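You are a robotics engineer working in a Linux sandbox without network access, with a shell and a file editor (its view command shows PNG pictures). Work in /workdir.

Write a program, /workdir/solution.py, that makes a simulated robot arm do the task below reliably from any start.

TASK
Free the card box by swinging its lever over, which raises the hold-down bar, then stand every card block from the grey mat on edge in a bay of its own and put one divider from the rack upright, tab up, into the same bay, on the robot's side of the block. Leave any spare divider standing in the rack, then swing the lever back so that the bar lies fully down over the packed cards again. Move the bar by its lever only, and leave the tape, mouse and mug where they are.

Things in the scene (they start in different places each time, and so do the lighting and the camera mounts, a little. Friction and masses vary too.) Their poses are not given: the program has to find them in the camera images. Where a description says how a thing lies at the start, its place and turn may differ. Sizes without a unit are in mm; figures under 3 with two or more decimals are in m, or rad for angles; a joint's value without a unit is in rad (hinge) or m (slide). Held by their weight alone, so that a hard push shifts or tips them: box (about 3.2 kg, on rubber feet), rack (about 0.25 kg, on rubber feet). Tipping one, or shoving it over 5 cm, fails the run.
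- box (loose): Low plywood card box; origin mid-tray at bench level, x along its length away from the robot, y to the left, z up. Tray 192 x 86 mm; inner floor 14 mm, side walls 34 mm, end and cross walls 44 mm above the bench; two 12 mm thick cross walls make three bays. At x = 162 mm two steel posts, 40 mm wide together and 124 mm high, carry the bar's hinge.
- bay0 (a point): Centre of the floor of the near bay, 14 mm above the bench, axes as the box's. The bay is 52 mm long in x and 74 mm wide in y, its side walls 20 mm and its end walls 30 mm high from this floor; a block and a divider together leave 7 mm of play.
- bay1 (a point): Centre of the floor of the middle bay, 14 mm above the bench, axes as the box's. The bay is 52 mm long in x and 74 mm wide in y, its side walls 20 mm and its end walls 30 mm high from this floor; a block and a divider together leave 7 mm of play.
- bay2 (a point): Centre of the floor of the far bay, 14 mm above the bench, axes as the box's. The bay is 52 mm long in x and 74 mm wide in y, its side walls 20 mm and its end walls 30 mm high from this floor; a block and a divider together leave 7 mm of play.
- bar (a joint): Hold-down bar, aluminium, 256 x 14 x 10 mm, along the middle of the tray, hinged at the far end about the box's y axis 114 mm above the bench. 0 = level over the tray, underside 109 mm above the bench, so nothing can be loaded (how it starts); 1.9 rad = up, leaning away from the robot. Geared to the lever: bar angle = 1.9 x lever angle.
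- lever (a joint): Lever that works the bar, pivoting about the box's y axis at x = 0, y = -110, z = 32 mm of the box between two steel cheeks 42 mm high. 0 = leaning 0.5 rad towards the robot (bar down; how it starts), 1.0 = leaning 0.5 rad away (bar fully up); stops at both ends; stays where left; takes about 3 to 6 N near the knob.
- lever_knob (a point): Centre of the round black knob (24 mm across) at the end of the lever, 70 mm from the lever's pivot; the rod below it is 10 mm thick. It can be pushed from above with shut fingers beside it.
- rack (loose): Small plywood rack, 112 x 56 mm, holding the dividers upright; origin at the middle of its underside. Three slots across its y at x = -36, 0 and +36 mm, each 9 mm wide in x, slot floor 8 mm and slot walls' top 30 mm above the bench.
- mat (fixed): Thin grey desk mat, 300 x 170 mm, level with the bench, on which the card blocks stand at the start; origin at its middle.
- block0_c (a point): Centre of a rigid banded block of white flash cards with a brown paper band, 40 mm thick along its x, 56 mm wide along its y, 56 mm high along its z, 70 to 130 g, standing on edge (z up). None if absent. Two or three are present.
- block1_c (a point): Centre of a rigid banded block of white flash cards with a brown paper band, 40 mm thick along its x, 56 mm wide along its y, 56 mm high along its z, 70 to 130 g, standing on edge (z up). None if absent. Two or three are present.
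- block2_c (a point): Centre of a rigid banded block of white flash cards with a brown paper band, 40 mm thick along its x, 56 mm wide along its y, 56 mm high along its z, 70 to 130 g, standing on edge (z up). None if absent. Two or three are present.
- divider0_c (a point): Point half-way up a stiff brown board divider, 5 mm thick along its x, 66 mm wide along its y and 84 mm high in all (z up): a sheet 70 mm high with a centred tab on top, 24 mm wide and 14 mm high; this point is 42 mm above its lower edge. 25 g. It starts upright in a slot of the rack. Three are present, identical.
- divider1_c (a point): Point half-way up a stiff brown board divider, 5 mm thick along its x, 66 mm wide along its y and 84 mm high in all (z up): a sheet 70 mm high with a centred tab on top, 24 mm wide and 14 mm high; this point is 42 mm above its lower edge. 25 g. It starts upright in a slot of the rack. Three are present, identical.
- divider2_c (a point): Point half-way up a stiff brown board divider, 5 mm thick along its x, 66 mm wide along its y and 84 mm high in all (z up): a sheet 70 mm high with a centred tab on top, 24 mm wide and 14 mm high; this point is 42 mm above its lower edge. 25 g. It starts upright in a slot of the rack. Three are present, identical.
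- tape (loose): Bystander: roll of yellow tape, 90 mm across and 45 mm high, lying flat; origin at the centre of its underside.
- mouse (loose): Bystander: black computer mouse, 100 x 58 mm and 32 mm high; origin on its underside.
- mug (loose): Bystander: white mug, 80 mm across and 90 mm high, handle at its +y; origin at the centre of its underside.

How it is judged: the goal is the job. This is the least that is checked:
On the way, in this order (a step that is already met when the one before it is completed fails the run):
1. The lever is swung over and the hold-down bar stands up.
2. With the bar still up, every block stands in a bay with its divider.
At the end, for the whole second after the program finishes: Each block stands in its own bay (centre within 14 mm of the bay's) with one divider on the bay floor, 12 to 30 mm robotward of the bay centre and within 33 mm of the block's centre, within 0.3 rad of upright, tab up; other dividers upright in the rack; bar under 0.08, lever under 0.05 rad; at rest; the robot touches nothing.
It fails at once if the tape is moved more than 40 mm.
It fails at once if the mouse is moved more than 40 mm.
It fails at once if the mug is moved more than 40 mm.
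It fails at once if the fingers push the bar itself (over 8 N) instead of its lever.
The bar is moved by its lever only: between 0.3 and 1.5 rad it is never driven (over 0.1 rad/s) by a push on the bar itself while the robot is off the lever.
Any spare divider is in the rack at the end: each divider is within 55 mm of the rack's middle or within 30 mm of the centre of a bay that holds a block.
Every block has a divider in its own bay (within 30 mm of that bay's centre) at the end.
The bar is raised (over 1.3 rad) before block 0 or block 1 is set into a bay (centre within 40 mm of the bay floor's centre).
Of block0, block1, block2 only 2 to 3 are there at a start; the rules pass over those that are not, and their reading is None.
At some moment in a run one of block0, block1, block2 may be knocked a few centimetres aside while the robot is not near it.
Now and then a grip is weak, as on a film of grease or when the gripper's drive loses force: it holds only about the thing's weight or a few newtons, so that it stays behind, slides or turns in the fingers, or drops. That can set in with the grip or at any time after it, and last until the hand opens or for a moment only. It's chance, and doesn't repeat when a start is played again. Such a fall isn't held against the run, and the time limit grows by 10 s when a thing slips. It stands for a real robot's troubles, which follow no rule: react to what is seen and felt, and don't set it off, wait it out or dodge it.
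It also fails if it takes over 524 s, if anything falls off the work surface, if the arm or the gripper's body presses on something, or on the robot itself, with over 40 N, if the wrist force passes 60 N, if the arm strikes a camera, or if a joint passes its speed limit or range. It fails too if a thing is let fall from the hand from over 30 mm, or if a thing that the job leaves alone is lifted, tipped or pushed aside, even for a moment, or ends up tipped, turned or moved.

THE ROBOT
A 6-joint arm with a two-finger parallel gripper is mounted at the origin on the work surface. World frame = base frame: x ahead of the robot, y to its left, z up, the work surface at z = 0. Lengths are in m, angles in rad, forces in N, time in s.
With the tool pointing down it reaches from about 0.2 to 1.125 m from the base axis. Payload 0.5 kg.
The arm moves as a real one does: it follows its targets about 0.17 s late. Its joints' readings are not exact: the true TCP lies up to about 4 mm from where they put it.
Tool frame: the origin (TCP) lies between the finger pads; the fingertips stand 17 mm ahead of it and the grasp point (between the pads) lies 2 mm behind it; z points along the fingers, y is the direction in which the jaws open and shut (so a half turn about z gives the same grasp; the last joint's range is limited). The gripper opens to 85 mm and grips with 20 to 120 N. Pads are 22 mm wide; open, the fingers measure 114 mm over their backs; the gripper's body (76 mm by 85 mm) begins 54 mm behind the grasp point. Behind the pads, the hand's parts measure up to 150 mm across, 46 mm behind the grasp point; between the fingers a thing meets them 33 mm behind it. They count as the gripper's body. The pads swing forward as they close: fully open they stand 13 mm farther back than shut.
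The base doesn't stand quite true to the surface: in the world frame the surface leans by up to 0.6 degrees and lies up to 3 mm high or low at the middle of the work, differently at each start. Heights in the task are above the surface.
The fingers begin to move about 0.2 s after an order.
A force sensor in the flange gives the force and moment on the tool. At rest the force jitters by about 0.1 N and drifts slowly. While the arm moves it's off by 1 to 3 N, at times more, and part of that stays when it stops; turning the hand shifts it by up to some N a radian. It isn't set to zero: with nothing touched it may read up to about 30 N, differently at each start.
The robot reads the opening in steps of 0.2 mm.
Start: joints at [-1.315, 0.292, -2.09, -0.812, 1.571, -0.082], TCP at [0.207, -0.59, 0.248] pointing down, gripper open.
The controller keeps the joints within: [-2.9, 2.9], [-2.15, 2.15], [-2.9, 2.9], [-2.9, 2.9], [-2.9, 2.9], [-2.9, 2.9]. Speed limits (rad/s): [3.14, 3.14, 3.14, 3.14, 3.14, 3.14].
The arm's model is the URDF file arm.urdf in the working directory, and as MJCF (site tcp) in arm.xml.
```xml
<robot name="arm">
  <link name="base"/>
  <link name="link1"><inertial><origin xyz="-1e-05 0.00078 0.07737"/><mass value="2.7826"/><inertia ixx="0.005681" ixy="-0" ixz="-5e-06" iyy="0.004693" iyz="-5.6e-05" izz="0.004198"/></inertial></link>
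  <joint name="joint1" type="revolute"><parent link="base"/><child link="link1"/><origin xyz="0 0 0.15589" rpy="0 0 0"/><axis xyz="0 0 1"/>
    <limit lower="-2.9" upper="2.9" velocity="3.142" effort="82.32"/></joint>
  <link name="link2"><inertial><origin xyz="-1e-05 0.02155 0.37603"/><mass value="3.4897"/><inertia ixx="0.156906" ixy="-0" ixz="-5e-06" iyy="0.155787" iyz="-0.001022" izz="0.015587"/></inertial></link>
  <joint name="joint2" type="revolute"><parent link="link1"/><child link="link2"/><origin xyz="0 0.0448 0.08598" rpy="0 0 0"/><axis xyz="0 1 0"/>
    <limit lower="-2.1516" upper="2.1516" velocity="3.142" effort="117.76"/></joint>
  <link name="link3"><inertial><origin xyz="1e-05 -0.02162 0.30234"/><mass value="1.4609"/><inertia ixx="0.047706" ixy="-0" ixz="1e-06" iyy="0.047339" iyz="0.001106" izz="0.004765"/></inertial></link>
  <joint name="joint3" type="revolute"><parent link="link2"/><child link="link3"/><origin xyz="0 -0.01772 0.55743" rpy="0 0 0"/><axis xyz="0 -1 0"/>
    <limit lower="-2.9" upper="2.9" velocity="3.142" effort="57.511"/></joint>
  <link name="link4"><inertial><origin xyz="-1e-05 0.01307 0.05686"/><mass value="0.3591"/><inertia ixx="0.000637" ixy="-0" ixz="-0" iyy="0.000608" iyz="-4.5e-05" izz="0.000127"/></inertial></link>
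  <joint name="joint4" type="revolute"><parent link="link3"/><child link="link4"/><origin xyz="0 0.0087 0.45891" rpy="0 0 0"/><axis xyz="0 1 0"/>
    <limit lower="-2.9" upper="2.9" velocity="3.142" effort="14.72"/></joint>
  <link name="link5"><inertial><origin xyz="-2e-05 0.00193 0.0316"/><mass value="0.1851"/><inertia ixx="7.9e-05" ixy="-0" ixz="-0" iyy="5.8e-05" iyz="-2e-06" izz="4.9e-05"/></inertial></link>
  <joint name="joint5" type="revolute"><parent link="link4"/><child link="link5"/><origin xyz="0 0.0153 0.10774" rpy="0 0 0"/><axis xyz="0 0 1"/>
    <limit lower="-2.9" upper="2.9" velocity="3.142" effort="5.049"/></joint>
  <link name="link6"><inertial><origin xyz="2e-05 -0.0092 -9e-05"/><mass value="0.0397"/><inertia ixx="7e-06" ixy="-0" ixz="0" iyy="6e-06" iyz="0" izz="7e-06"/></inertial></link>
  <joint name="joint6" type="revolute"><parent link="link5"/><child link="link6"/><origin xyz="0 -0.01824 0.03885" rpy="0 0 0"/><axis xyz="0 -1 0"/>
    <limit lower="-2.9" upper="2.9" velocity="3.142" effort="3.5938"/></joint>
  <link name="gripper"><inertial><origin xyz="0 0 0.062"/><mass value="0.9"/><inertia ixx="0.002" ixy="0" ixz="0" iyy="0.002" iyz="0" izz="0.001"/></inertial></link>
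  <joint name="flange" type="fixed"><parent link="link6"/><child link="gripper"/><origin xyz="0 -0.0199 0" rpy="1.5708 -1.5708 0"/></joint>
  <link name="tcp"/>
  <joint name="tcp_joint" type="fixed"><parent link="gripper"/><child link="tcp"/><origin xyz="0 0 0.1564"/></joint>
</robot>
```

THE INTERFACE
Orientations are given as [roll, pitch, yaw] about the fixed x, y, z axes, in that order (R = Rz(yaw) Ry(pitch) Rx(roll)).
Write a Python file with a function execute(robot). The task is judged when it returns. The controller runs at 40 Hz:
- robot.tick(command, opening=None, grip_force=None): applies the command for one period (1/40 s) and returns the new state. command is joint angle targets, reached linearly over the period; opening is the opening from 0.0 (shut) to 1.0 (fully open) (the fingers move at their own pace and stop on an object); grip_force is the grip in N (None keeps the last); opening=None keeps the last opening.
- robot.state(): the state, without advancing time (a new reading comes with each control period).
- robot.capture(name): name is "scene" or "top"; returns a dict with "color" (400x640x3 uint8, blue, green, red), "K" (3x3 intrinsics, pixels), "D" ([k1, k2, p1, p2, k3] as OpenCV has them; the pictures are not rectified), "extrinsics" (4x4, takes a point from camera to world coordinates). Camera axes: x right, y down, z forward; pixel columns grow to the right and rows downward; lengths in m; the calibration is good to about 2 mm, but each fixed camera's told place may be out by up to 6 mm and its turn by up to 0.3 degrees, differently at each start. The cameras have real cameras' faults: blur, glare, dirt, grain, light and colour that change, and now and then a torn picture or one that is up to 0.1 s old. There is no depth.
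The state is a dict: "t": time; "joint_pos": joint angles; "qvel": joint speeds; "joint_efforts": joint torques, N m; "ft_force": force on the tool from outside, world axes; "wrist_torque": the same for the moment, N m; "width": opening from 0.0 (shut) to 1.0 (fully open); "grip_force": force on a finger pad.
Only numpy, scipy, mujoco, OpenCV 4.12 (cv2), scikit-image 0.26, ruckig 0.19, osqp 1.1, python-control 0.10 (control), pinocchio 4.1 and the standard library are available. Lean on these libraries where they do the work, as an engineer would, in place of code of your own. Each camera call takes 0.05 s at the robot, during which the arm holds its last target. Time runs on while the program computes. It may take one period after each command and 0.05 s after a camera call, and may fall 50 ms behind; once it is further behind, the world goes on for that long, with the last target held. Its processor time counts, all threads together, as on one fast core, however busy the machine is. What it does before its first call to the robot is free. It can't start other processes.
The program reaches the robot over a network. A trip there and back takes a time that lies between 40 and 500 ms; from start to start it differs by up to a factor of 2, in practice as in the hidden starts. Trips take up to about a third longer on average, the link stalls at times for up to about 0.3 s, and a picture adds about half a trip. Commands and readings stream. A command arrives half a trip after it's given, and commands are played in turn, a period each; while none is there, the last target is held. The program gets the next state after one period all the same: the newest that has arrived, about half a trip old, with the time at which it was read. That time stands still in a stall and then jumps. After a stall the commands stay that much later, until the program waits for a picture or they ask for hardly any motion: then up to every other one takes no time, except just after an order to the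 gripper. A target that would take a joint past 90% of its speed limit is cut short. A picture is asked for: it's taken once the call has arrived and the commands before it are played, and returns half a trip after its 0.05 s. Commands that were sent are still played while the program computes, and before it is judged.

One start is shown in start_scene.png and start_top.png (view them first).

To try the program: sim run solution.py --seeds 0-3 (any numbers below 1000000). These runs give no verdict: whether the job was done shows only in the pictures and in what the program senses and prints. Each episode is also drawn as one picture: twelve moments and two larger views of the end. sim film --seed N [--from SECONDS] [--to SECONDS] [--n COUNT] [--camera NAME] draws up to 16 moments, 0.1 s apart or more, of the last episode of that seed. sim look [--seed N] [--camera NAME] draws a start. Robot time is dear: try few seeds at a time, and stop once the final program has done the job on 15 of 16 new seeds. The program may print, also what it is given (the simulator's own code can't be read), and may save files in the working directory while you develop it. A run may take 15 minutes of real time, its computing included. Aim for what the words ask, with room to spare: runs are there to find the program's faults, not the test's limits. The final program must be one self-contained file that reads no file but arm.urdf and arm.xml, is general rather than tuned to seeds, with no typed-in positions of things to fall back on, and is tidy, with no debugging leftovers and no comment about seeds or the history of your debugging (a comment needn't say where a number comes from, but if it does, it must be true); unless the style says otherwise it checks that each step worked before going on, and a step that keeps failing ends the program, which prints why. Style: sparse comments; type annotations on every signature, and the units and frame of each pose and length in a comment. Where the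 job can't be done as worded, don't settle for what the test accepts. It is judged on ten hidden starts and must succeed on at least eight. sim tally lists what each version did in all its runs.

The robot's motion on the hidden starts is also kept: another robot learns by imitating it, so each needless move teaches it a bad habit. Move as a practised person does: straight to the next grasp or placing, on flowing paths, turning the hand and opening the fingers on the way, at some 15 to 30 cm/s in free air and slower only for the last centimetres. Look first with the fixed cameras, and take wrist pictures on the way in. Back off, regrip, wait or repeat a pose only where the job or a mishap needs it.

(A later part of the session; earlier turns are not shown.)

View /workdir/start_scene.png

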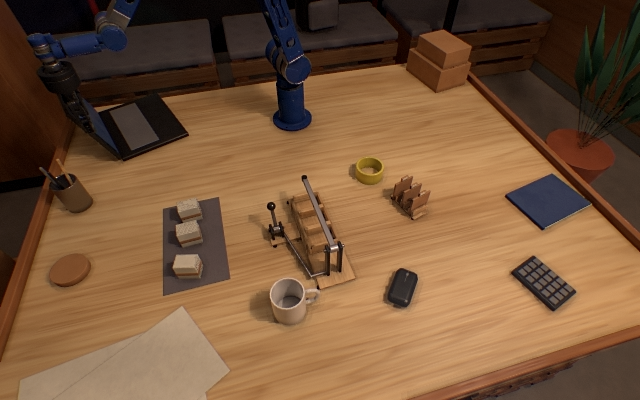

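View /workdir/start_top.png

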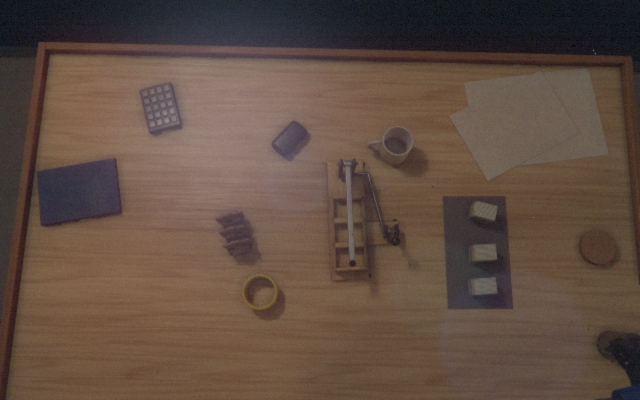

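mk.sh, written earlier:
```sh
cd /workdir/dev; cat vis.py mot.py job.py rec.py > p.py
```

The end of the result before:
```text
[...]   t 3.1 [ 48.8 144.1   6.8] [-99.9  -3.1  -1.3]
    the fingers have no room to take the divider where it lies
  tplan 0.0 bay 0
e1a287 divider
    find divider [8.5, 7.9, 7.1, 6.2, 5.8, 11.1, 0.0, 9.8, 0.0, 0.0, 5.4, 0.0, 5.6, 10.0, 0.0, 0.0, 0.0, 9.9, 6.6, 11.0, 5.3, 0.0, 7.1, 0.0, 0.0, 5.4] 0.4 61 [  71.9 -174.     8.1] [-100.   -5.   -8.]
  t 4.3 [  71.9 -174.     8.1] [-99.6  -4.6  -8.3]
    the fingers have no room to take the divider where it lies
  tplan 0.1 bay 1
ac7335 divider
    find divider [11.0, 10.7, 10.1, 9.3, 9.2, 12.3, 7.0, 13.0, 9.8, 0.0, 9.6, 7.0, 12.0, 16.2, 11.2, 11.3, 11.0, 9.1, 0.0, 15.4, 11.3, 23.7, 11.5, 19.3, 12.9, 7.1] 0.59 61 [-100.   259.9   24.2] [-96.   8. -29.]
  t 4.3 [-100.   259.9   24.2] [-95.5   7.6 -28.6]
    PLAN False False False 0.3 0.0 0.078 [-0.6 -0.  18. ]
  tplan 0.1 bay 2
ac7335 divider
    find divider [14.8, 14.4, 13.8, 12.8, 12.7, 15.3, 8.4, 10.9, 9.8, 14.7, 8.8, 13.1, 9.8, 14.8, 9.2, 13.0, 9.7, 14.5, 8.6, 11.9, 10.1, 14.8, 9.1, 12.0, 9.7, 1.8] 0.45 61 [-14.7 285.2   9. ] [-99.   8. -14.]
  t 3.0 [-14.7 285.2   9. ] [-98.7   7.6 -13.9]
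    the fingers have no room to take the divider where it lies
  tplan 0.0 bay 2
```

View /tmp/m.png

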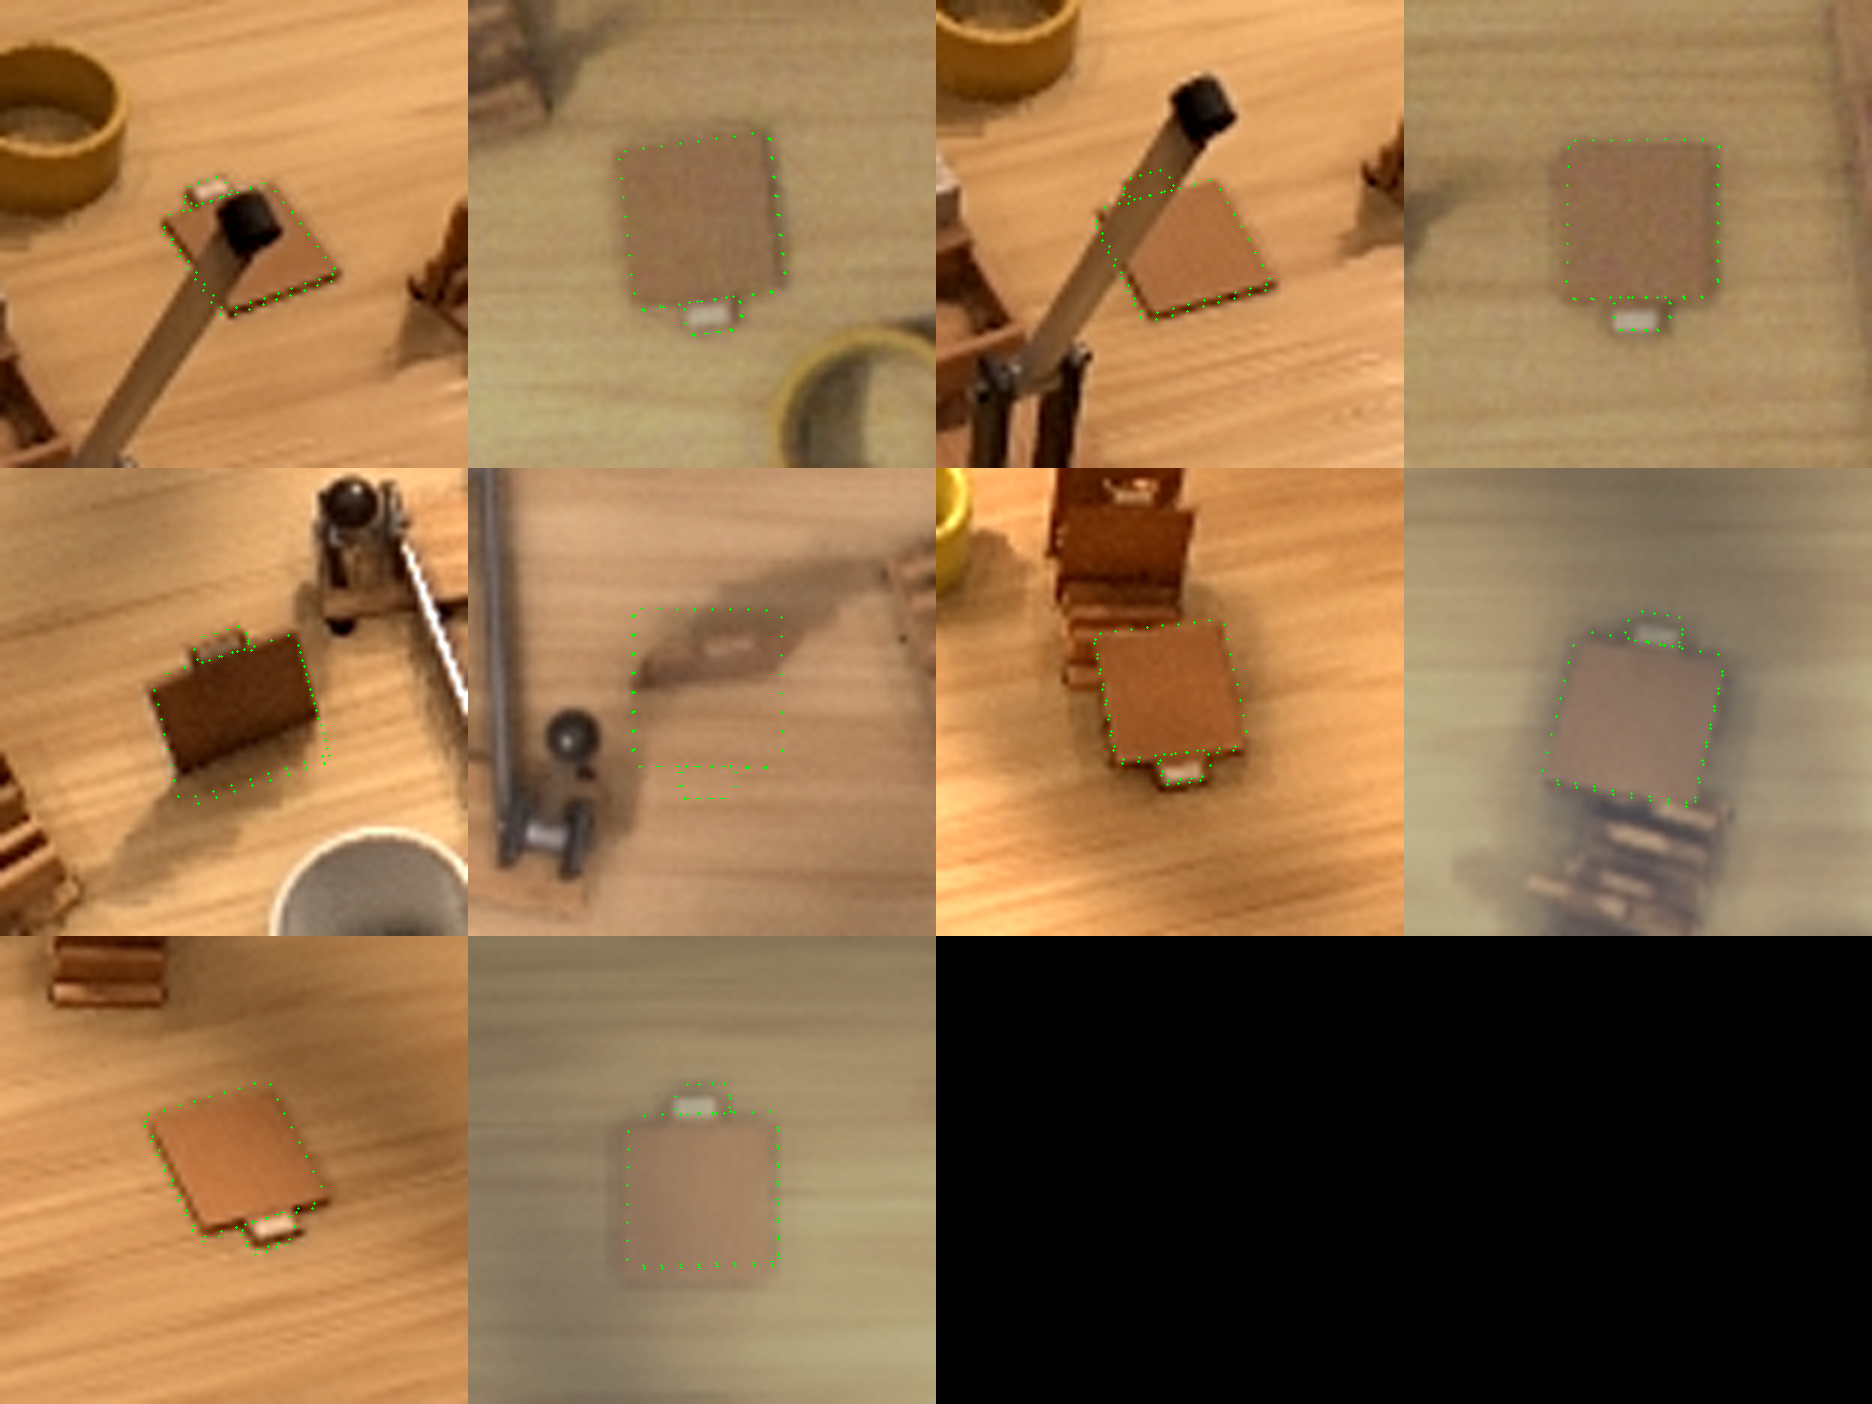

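```bash
cd /workdir/dev; cat > e.py <<'E'
from ed import F
v=F('vis.py')
v.between('def settled(',None,'''def levelled(frame: Array, half: Array) -> Array:
    """The nearest pose in which a thing with these half sizes (m) rests flat on the bench."""
    axis = int(abs(frame[2, :3]).argmax())
    up = frame[:3, axis] * np.sign(frame[2, axis])
    normal = np.cross(up, [0, 0, 1])
    turn = normal / np.sinc(np.arccos(min(up[2], 1.0)) / np.pi)
    return nudged(frame, np.r_[0, 0, half[axis] - frame[2, 3], turn])
''').save()
j=F('job.py')
j.sub('''        return np.array([20, 28, 28] if self.is_block else [2.5, 33, 42]) * MM
''','''        return np.array([20, 28, 28] if self.is_block else [2.5, 33, 42]) * MM

    @property
    def on_bench(self) -> bool:
        level = levelled(self.frame, self.half)
        return distance(level, self.frame) < MM and angle(level, self.frame) < 0.02
''')
j.sub("settled(block.frame, block.half) is None","not block.on_bench")
j.sub("        level = settled(thing.frame, thing.half) is not None\n","")
j.sub("thing.is_block or level)","thing.is_block or thing.on_bench)").sub("(thing.is_block or not level)","(thing.is_block or not thing.on_bench)")
j.between('        else:\n            lying = pose((7','    @staticmethod','''        else:
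            lying = pose((7 * MM, 0, 2.5 * MM), pitch=np.pi / 2)
            shapes = [({4: rectangle(34, 34)}, [pose(yaw=k * np.pi / 2) @ lying for k in range(4)], np.pi / 2),
                      ({70: [(0, -33, 0, 33)], 0: [(0, -33, 0, 33)]}, [pose((0, 0, 42 * MM))], np.pi)]
        guesses = [place @ way for lines, ways, turn in shapes
                   for place in search(new, lines, np.arange(0, turn, 0.1), 14, near) for way in ways]
        others = self.surroundings(thing)

        def refined(frame: Array, draws: int) -> Fit:
            """Only a thing that touches another can be anything but flat on the bench."""
            level = levelled(frame, thing.half)
            if (clearance(apply(frame, skin(thing.solid)), others) > 5 * MM
                    or (distance(level, frame) < 3 * MM and angle(level, frame) < 0.1)):
                return fit(new, thing.solid, level, flat(4 * MM, 0.08), blockers, draws)
            return fit(new, thing.solid, frame, (3 * MM,) * 3 + (0.08,) * 3, blockers, draws)

        guesses = [guess for guess in guesses if self.fits_in(thing, guess, 12 * MM)]
        fits = [refined(guess, 400) for guess in guesses + falls(thing.solid, mishap.frame, mishap.velocity, others, 90)]
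        fits = sorted(fits, key=lambda f: -self.likeness(thing, new, f, blockers))[:5]
        sheet = pose((0, 0, -7 * MM))
        turns = [sheet @ pose(roll=k * np.pi / 2) @ np.linalg.inv(sheet) for k in range(1 if thing.is_block else 4)]
        fits = [refined(f.frame @ turn, 2500) for f in fits for turn in turns]
        stayed = fit(views, thing.solid, thing.frame,
                     flat(2 * MM, 0.04) if thing.on_bench else (2 * MM,) * 3 + (0.04,) * 3, blockers)
        ranked = [(self.likeness(thing, new, f, blockers), f) for f in fits]
        ranked.append((self.likeness(thing, views, stayed, blockers), stayed))
        value, best = max(ranked, key=lambda entry: entry[0])
        log('find',thing.name,[round(float(v),1) for v,f in ranked],round(best.quality,2),round(best.seen),local(self.box,best.frame[:3,3])*1e3,(best.frame[2,:3]*100).round())  # DEV
        if value < 1.0:
            raise Failure(f"the {thing.name} cannot be found again")
        return self.band_level(best.frame, views[0], blockers) if thing.is_block else best.frame

''')
j.save()
E
python e.py; sh mk.sh; export OMP_NUM_THREADS=1; python t19.py d 299822 e1a287 ac7335
cat > t20.py <<'E'
from t19 import *
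T,C,D=pickle.load(open(f'dev/data/r_299822.pkl','rb')); F=D['finds'][0]
j,t,views,cs=job('299822',F); t.frame=j.relocate(t,Dropped(F['frame'],F['vel']),views)
cl=p.clearance; fo=Arm.follow
def c2(a,b): r=cl(a,b); print(round(r*1e3,1),end=' '); return r
def f2(s,h): r=fo(s,h); print('follow',r, [x[:3,2] for x in h]); return r
p.clearance=c2; Arm.follow=f2
print(j.plan(t,[j.box@pose((-.083,0,.056))],True))
E
python t20.py
```

View /tmp/m.png

```text
299822 divider
    find divider [21.9, 19.8, 17.3, 18.4, 21.8, 17.9, 17.4, 19.9, 20.0, 17.5, 18.1, 21.8, 20.1, 17.3, 18.1, 21.7, 17.9, 21.8, 20.0, 17.3, 1.1] 0.53 56 [-17.3 192.8   2.5] [-100.    0.    0.]
  t 4.9 [-17.3 192.8   2.5] [-100.    0.    0.]
    PLAN False False True 0.0 0.0 0.078 [-6.8 -0.  18. ]
  tplan 0.4 bay 0
299822 divider
    find divider [16.3, 15.2, 12.4, 14.2, 16.2, 13.6, 12.4, 14.4, 16.2, 13.5, 12.3, 14.4, 16.3, 14.8, 12.4, 14.6, 16.2, 15.2, 12.4, 14.4, 1.5] 0.48 49 [ 49.1 145.    2.5] [-100.   -0.    0.]
  t 3.5 [ 49.1 145.    2.5] [-100.   -0.    0.]
    PLAN True False True 0.79 0.79 0.078 [-12.1   0.   18.5]
  tplan 0.0 bay 0
e1a287 divider
    find divider [33.8, 16.9, 15.4, 18.9, 8.6, 7.5, 4.4, 3.9, 6.4, 3.9, 8.6, 4.8, 5.8, 5.0, 8.0, 4.6, 7.4, 3.8, 0.0, 2.2, 5.4] 0.78 49 [  85.5 -171.2   42. ] [  0.   0. 100.]
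  t 5.1 [  85.5 -171.2   42. ] [  0.   0. 100.]
  tplan 0.1 bay 1
ac7335 divider
    find divider [12.3, 1.5, 13.0, 2.1, 10.7, 7.5, 7.1, 9.0, 16.2, 11.2, 11.3, 11.0, 9.1, 0.0, 15.4, 11.3, 23.7, 11.5, 19.3, 12.9, 7.1] 0.59 61 [-100.   259.9   24.2] [-96.   8. -29.]
  t 5.3 [-100.   259.9   24.2] [-95.5   7.6 -28.6]
    PLAN False False False 0.3 0.0 0.078 [-0.6 -0.  18. ]
  tplan 0.1 bay 2
ac7335 divider
    find divider [11.7, 6.0, 7.4, 6.3, 11.1, 6.4, 7.1, 6.3, 11.1, 5.8, 7.5, 6.3, 11.7, 6.1, 7.4, 6.3, 11.7, 6.1, 7.5, 6.3, 1.8] 0.4 61 [-15.5 286.4   2.5] [-100.    0.    0.]
  t 3.7 [-15.5 286.4   2.5] [-100.    0.    0.]
    PLAN True False True 0.79 0.79 0.078 [-12.1  -0.   18.5]
  tplan 0.0 bay 2
    find divider [21.9, 19.8, 17.3, 18.4, 21.8, 17.9, 17.4, 19.9, 20.0, 17.5, 18.1, 21.8, 20.1, 17.3, 18.1, 21.7, 17.9, 21.8, 20.0, 17.3, 1.1] 0.53 56 [-17.3 192.8   2.5] [-100.    0.    0.]
-13.8 -13.8 -7.7 -7.7 -13.8 -13.8 5.7 4.7 10.3 -9.3 5.7 4.7 10.3 -9.3 -13.8 -13.8 -7.7 -7.7 -7.7 -7.7 5.7 4.7 10.3 -9.3 5.7 4.7 10.3 -9.3 -13.8 -13.8 5.7 4.7 10.3 -1.5 5.7 4.7 10.3 -1.5 -7.7 -7.7 5.7 4.7 10.3 -1.5 5.7 4.7 10.3 -1.5 None
```

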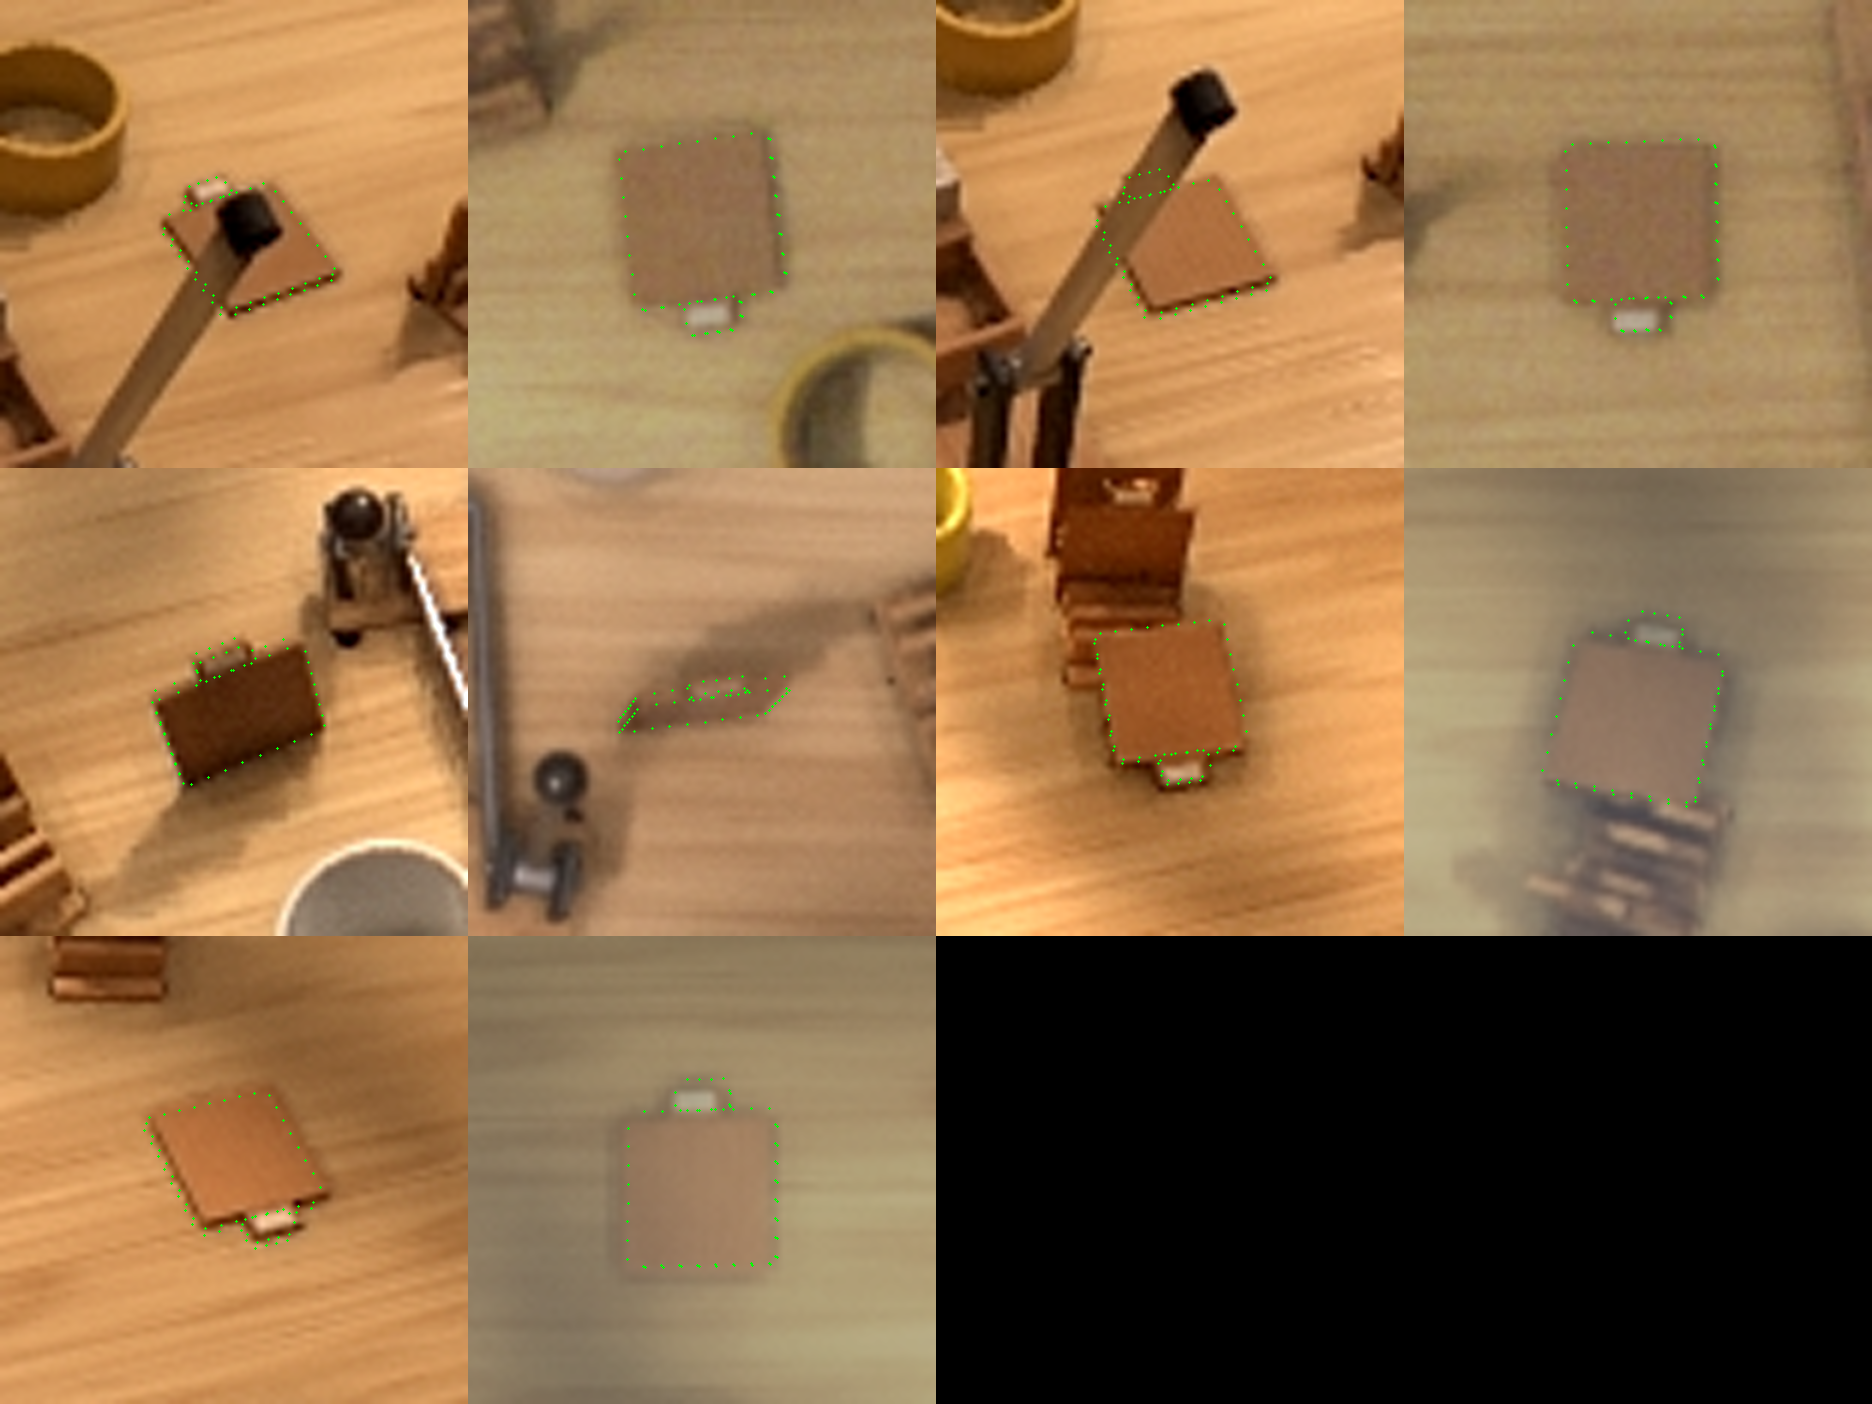

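```bash
cd /workdir/dev; cat > t21.py <<'E'
from pl import *
from p import *
np.set_printoptions(precision=2,suppress=True,linewidth=200)
for h in sys.argv[1:]:
    T,C,D=pickle.load(open(f'dev/data/r_{h}.pkl','rb'))
    class R:
        def state(s): return T[0][2]
    a=Arm(R()); a.bench=D['W']; B=D['B']
    F=np.array([x[2]['ft_force'] for x in T])@B[:3,:3]; M=np.array([x[2]['wrist_torque'] for x in T])@B[:3,:3]
    k=100
    while k<len(T):
        f0=np.median(F[k-70:k-30],0); m0=np.median(M[k-70:k-30],0)
        if F[k,2]-f0[2]>6 and T[k][1]==0:
            for n in (0,4,10,16,22,28):
                P=local(B,a.forward(T[k+n][2]['joint_pos'])[:3,3])*1e3; f=F[k+n]-f0; m=M[k+n]-m0
                print(h,round(T[k+n][2]['t'],2),P.round(1),f,m,'touch',[((rz*f[:2]+[-m[1],m[0]])/f[2]*1e3).round() for rz in (-.23,-.074)])
            print(); k+=100
        k+=1
E
python t21.py 299822 e1a287 abe90d
```

```text
299822 17.52 [  32.7 -319.    52.4] [ 3.77 -2.42  6.78] [-0.34 -0.72  0.01] touch [array([-21.,  31.]), array([ 65., -24.])]
299822 17.62 [  31.3 -318.    52.4] [ 1.11 -0.76 -0.25] [-0.17 -0.15  0.  ] touch [array([399., -10.]), array([-291.,  462.])]
299822 17.75 [  30.1 -317.2   59. ] [ 0.74 -0.89 -2.23] [-0.02 -0.   -0.01] touch [array([ 76., -82.]), array([ 24., -20.])]
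299822 17.91 [  29.6 -316.9   77.7] [-0.56  0.04 -2.47] [-0.   -0.02  0.01] touch [array([-58.,   5.]), array([-23.,   3.])]
299822 18.09 [  28.1 -316.   113.2] [ 0.17  0.24 -3.28] [-0.02  0.    0.01] touch [array([13., 24.]), array([ 5., 12.])]
299822 18.23 [  27.9 -313.3  146.2] [-0.63 -0.51 -0.77] [-0.09  0.01  0.01] touch [array([-180.,  -41.]), array([-53.,  62.])]

299822 30.92 [ -61.  -318.2   52.3] [ 2.54 -1.5   7.04] [-0.28 -0.47  0.01] touch [array([-17.,  10.]), array([ 39., -23.])]
299822 31.03 [ -62.3 -317.1   52.3] [ 1.08  0.16 -0.78] [-0.16 -0.13  0.01] touch [array([153., 257.]), array([-63., 224.])]
299822 31.18 [ -63.5 -316.1   59.4] [-0.63  0.67 -1.85] [-0.01  0.   -0.  ] touch [array([-78.,  91.]), array([-25.,  34.])]
299822 31.33 [ -63.9 -315.8   76.2] [-0.58 -0.53 -1.88] [-0.01 -0.   -0.01] touch [array([-74., -59.]), array([-25., -14.])]
299822 31.48 [ -65.8 -314.3  100.4] [ 0.08  0.05 -0.85] [-0.02  0.01  0.  ] touch [array([29., 40.]), array([14., 30.])]
299822 31.63 [ -63.7 -307.5  126.3] [ 1.38  0.65 -2.78] [-0.12 -0.01  0.01] touch [array([110.,  97.]), array([33., 60.])]

299822 50.72 [-18.   10.1 116.9] [-0.48 -0.84  6.72] [-0.21  0.28  0.03] touch [array([-25.,  -3.]), array([-36., -23.])]
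299822 50.89 [-17.2  10.  116.4] [-2.45 -2.49 11.34] [-0.44  0.64  0.08] touch [array([-7., 12.]), array([-40., -22.])]
299822 51.05 [-16.5   9.9 116. ] [-2.8  -4.67 15.9 ] [-0.63  0.89  0.1 ] touch [array([-15.,  28.]), array([-43., -18.])]
299822 51.17 [-16.    9.7 115.7] [-3.9  -5.35 18.48] [-0.71  1.01  0.11] touch [array([-6., 28.]), array([-39., -17.])]
299822 51.34 [-15.2   9.4 115.2] [-4.81 -6.02 23.48] [-0.86  1.26  0.1 ] touch [array([-7., 22.]), array([-39., -18.])]
299822 51.48 [-14.3   9.1 114.7] [-7.13 -6.12 31.1 ] [-1.    1.76  0.03] touch [array([-4., 13.]), array([-40., -18.])]

299822 55.96 [-18.1  12.5 117.1] [-1.43 -1.59  6.68] [-0.22  0.39  0.04] touch [array([-9., 22.]), array([-43., -15.])]
299822 56.06 [-17.6  12.5 116.9] [-1.88 -2.7   9.64] [-0.36  0.65  0.06] touch [array([-23.,  27.]), array([-53., -17.])]
299822 56.2 [-16.9  12.4 116.6] [-3.26 -3.46 13.85] [-0.56  0.93  0.09] touch [array([-13.,  17.]), array([-50., -22.])]
299822 56.27 [-16.6  12.3 116.4] [-3.78 -4.34 15.55] [-0.61  1.02  0.1 ] touch [array([-10.,  25.]), array([-47., -19.])]
299822 56.42 [-15.8  12.  116.1] [-4.26 -4.79 18.97] [-0.76  1.19  0.12] touch [array([-11.,  18.]), array([-46., -21.])]
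299822 56.63 [-14.8  11.7 115.6] [-6.17 -5.86 25.19] [-0.94  1.52  0.09] touch [array([-4., 16.]), array([-42., -20.])]

299822 61.24 [-17.9  10.5 116.9] [-2.   -2.11  6.41] [-0.24  0.46  0.05] touch [array([-1., 38.]), array([-49., -13.])]
299822 61.34 [-17.5  10.5 116.6] [-2.98 -2.56 10.1 ] [-0.36  0.68  0.08] touch [array([ 0., 22.]), array([-46., -17.])]
299822 61.58 [-16.4  10.3 116.1] [-3.94 -4.07 15.39] [-0.61  1.04  0.11] touch [array([-9., 21.]), array([-49., -20.])]
299822 61.71 [-15.8  10.  115.7] [-3.98 -5.81 18.67] [-0.73  1.18  0.11] touch [array([-14.,  33.]), array([-48., -16.])]
299822 61.83 [-15.3   9.9 115.4] [-4.55 -5.71 21.49] [-0.83  1.33  0.12] touch [array([-13.,  22.]), array([-46., -19.])]
299822 62.01 [-14.8   9.7 115.1] [-5.7  -5.76 24.14] [-0.85  1.5   0.09] touch [array([-8., 19.]), array([-45., -18.])]

299822 72.72 [ 95.8 294.4  90.2] [1.25 0.55 6.58] [ 0.16 -0.23 -0.  ] touch [array([-8.,  4.]), array([21., 17.])]
299822 72.83 [ 94.3 293.8  90.4] [ 2.51  0.4  -1.73] [ 0.11 -0.35 -0.02] touch [array([135., -10.]), array([-92., -46.])]
299822 72.97 [ 92.9 293.1  98.5] [ 1.56 -0.27 -1.54] [ 0.06 -0.32 -0.01] touch [array([ 26., -80.]), array([-133.,  -53.])]
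299822 73.12 [ 91.8 292.6 117.5] [ 0.11 -0.97 -2.41] [-0.    0.02 -0.01] touch [array([ 20., -92.]), array([ 12., -30.])]
299822 73.28 [ 91.9 292.7 149.3] [-0.09 -0.46 -1.5 ] [-0.02 -0.01 -0.01] touch [array([-21., -59.]), array([-12., -12.])]
299822 73.43 [ 88.8 288.6 181.3] [ 2.43  0.01 -0.44] [ 0.05 -0.03 -0.02] touch [array([1190., -105.]), array([ 333., -108.])]

e1a287 16.07 [-32.8 285.1  52.3] [-1.12 -0.32  9.08] [0.05 0.39 0.  ] touch [array([-15.,  13.]), array([-34.,   8.])]
e1a287 16.19 [-32.8 285.3  52.3] [ 0.13 -1.64  1.56] [-0.1   0.02  0.02] touch [array([-32., 178.]), array([-18.,  14.])]
e1a287 16.31 [-32.8 285.3  52.3] [-0.01 -1.3   1.66] [-0.12  0.05  0.02] touch [array([-27., 111.]), array([-27., -11.])]
e1a287 16.48 [-32.8 285.3  52.3] [-0.07 -1.27  1.64] [-0.11  0.05  0.02] touch [array([-19., 110.]), array([-26., -11.])]
e1a287 16.65 [-32.8 285.3  52.3] [ 0.08 -1.24  1.61] [-0.11  0.04  0.01] touch [array([-39., 106.]), array([-31., -14.])]
e1a287 16.74 [-32.8 285.3  52.3] [ 0.09 -1.33  1.83] [-0.12  0.04  0.01] touch [array([-36., 101.]), array([-28., -12.])]

e1a287 27.18 [-68.5 310.5  49.4] [-0.4  -0.11  6.4 ] [-0.08  0.06 -0.  ] touch [array([ 6., -9.]), array([ -4., -11.])]
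e1a287 27.27 [-69.6 309.8  49.8] [-0.79  0.71 -2.01] [-0.04  0.03 -0.02] touch [array([-78., 103.]), array([-16.,  47.])]
e1a287 27.43 [-69.7 309.8  60. ] [-0.51  1.14 -1.39] [-0.02 -0.02 -0.03] touch [array([-103.,  205.]), array([-45.,  77.])]
e1a287 27.56 [-69.9 309.7  71.1] [-0.52  0.09 -1.92] [ 0.01 -0.04 -0.  ] touch [array([-84.,   5.]), array([-41.,  -2.])]
e1a287 27.69 [-70.3 309.5  88.8] [-0.18 -0.95 -0.54] [0.01 0.01 0.03] touch [array([ -60., -422.]), array([  -8., -146.])]
e1a287 27.88 [-64.9 300.4 118.1] [-0.3   2.29 -1.91] [ 0.1  -0.03 -0.01] touch [array([-53., 221.]), array([-28.,  34.])]

e1a287 50.76 [-85.1 153.   22.6] [-2.23 -0.27  6.53] [-0.18 -0.65 -0.06] touch [array([179., -19.]), array([125., -25.])]
e1a287 50.86 [-85.1 153.   22.6] [-2.92  0.13  9.79] [-0.15 -1.01 -0.01] touch [array([171., -19.]), array([125., -16.])]
e1a287 51.01 [-84.6 153.3  22.8] [-0.29 -1.36 -1.01] [-0.07 -0.05 -0.11] touch [array([-112., -245.]), array([-68., -34.])]
e1a287 51.12 [-84.6 153.6  29.5] [-0.03 -0.64 -2.27] [ 0.03  0.19 -0.  ] touch [array([ 80., -78.]), array([ 82., -34.])]
e1a287 51.12 [-84.6 153.6  29.5] [-0.03 -0.64 -2.27] [ 0.03  0.19 -0.  ] touch [array([ 80., -78.]), array([ 82., -34.])]
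e1a287 51.42 [-84.7 153.7  71.3] [ 0.88 -0.28 -3.09] [0.04 0.2  0.  ] touch [array([131., -32.]), array([ 87., -19.])]

abe90d 15.39 [-32.    0.4  66.4] [-1.69 -0.41  6.02] [-0.05  0.38 -0.  ] touch [array([1., 8.]), array([-43.,  -3.])]
abe90d 15.46 [-31.9   0.4  66.4] [-2.94 -0.35  7.67] [-0.06  0.55  0.  ] touch [array([16.,  2.]), array([-43.,  -5.])]
abe90d 15.67 [-31.9   0.4  66.3] [-4.91 -0.58 13.37] [-0.11  1.04 -0.01] touch [array([7., 2.]), array([-50.,  -5.])]
abe90d 15.78 [-31.9   0.4  66.3] [-6.85 -0.9  17.16] [-0.13  1.33  0.01] touch [array([14.,  4.]), array([-48.,  -4.])]
abe90d 15.95 [-31.9   0.4  66.3] [-8.46 -1.21 20.64] [-0.16  1.65 -0.  ] touch [array([14.,  6.]), array([-50.,  -3.])]
abe90d 16.08 [-32.    0.4  66.3] [-7.07 -0.82 20.23] [-0.12  1.34  0.  ] touch [array([14.,  3.]), array([-40.,  -3.])]

abe90d 21.36 [-113.   361.8   52.4] [2.05 2.55 6.77] [ 0.34 -0.44 -0.01] touch [array([ -5., -36.]), array([43., 23.])]
abe90d 21.46 [-114.   360.9   52.5] [1.29 1.57 1.26] [ 0.23 -0.23 -0.02] touch [array([ -53., -102.]), array([106.,  92.])]
abe90d 21.62 [-115.4  359.7   61.8] [ 0.54 -0.22 -1.24] [ 0.01 -0.03 -0.01] touch [array([ 79., -50.]), array([ 10., -22.])]
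abe90d 21.77 [-115.9  359.3   80.8] [-0.18  0.43 -1.9 ] [ 0.   -0.02  0.01] touch [array([-32.,  49.]), array([-17.,  14.])]
abe90d 21.93 [-114.3  355.5  105.4] [-1.7   0.75 -0.11] [0.05 0.06 0.01] touch [array([-3005.,  1094.]), array([-616.,   45.])]
abe90d 22.06 [-101.6  340.2  122. ] [-0.69  2.23 -0.33] [0.05 0.01 0.01] touch [array([-453., 1410.]), array([-128.,  359.])]

abe90d 41.19 [ 6.5  0.3 68.2] [-6.05  0.01  9.06] [0.01 1.17 0.03] touch [array([24.,  0.]), array([-80.,   0.])]
abe90d 41.33 [ 6.6  0.3 68.1] [-8.41  0.02 10.73] [-0.01  1.73  0.05] touch [array([19., -1.]), array([-103.,   -1.])]
abe90d 41.49 [ 6.6  0.3 68.1] [-8.7   0.02 10.79] [-0.02  1.83  0.05] touch [array([16., -3.]), array([-110.,   -2.])]
abe90d 41.61 [ 6.6  0.3 68.1] [-8.77  0.11 10.91] [-0.03  1.85  0.06] touch [array([15., -5.]), array([-110.,   -4.])]
abe90d 41.76 [ 6.6  0.3 68.1] [-9.2  -0.18 11.12] [-0.03  1.85  0.05] touch [array([24.,  1.]), array([-105.,   -1.])]
abe90d 41.91 [ 6.6  0.3 68.1] [-8.96 -0.25 11.19] [-0.03  1.85  0.06] touch [array([19.,  3.]), array([-106.,   -1.])]

abe90d 48.23 [-208.3  376.6   52.3] [0.88 1.55 7.32] [ 0.3  -0.26  0.01] touch [array([ 8., -7.]), array([27., 26.])]
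abe90d 48.33 [-209.   375.8   52.4] [1.51 1.47 1.73] [ 0.32 -0.27 -0.  ] touch [array([-44., -13.]), array([ 91., 120.])]
abe90d 48.42 [-210.3  374.3   54.5] [ 0.53  0.38 -1.25] [ 0.01  0.   -0.01] touch [array([100.,  64.]), array([33., 17.])]
abe90d 48.53 [-210.2  374.4   63.8] [ 1.01 -0.89 -2.09] [-0.   -0.03  0.01] touch [array([ 98., -97.]), array([ 23., -30.])]
abe90d 48.71 [-210.3  374.4   81.7] [-0.18 -0.5  -2.88] [ 0.02 -0.04 -0.01] touch [array([-27., -47.]), array([-18., -20.])]
abe90d 48.93 [-210.8  371.8  114. ] [-0.12  0.67 -1.19] [ 0.05  0.04 -0.  ] touch [array([14., 86.]), array([30., -1.])]
```

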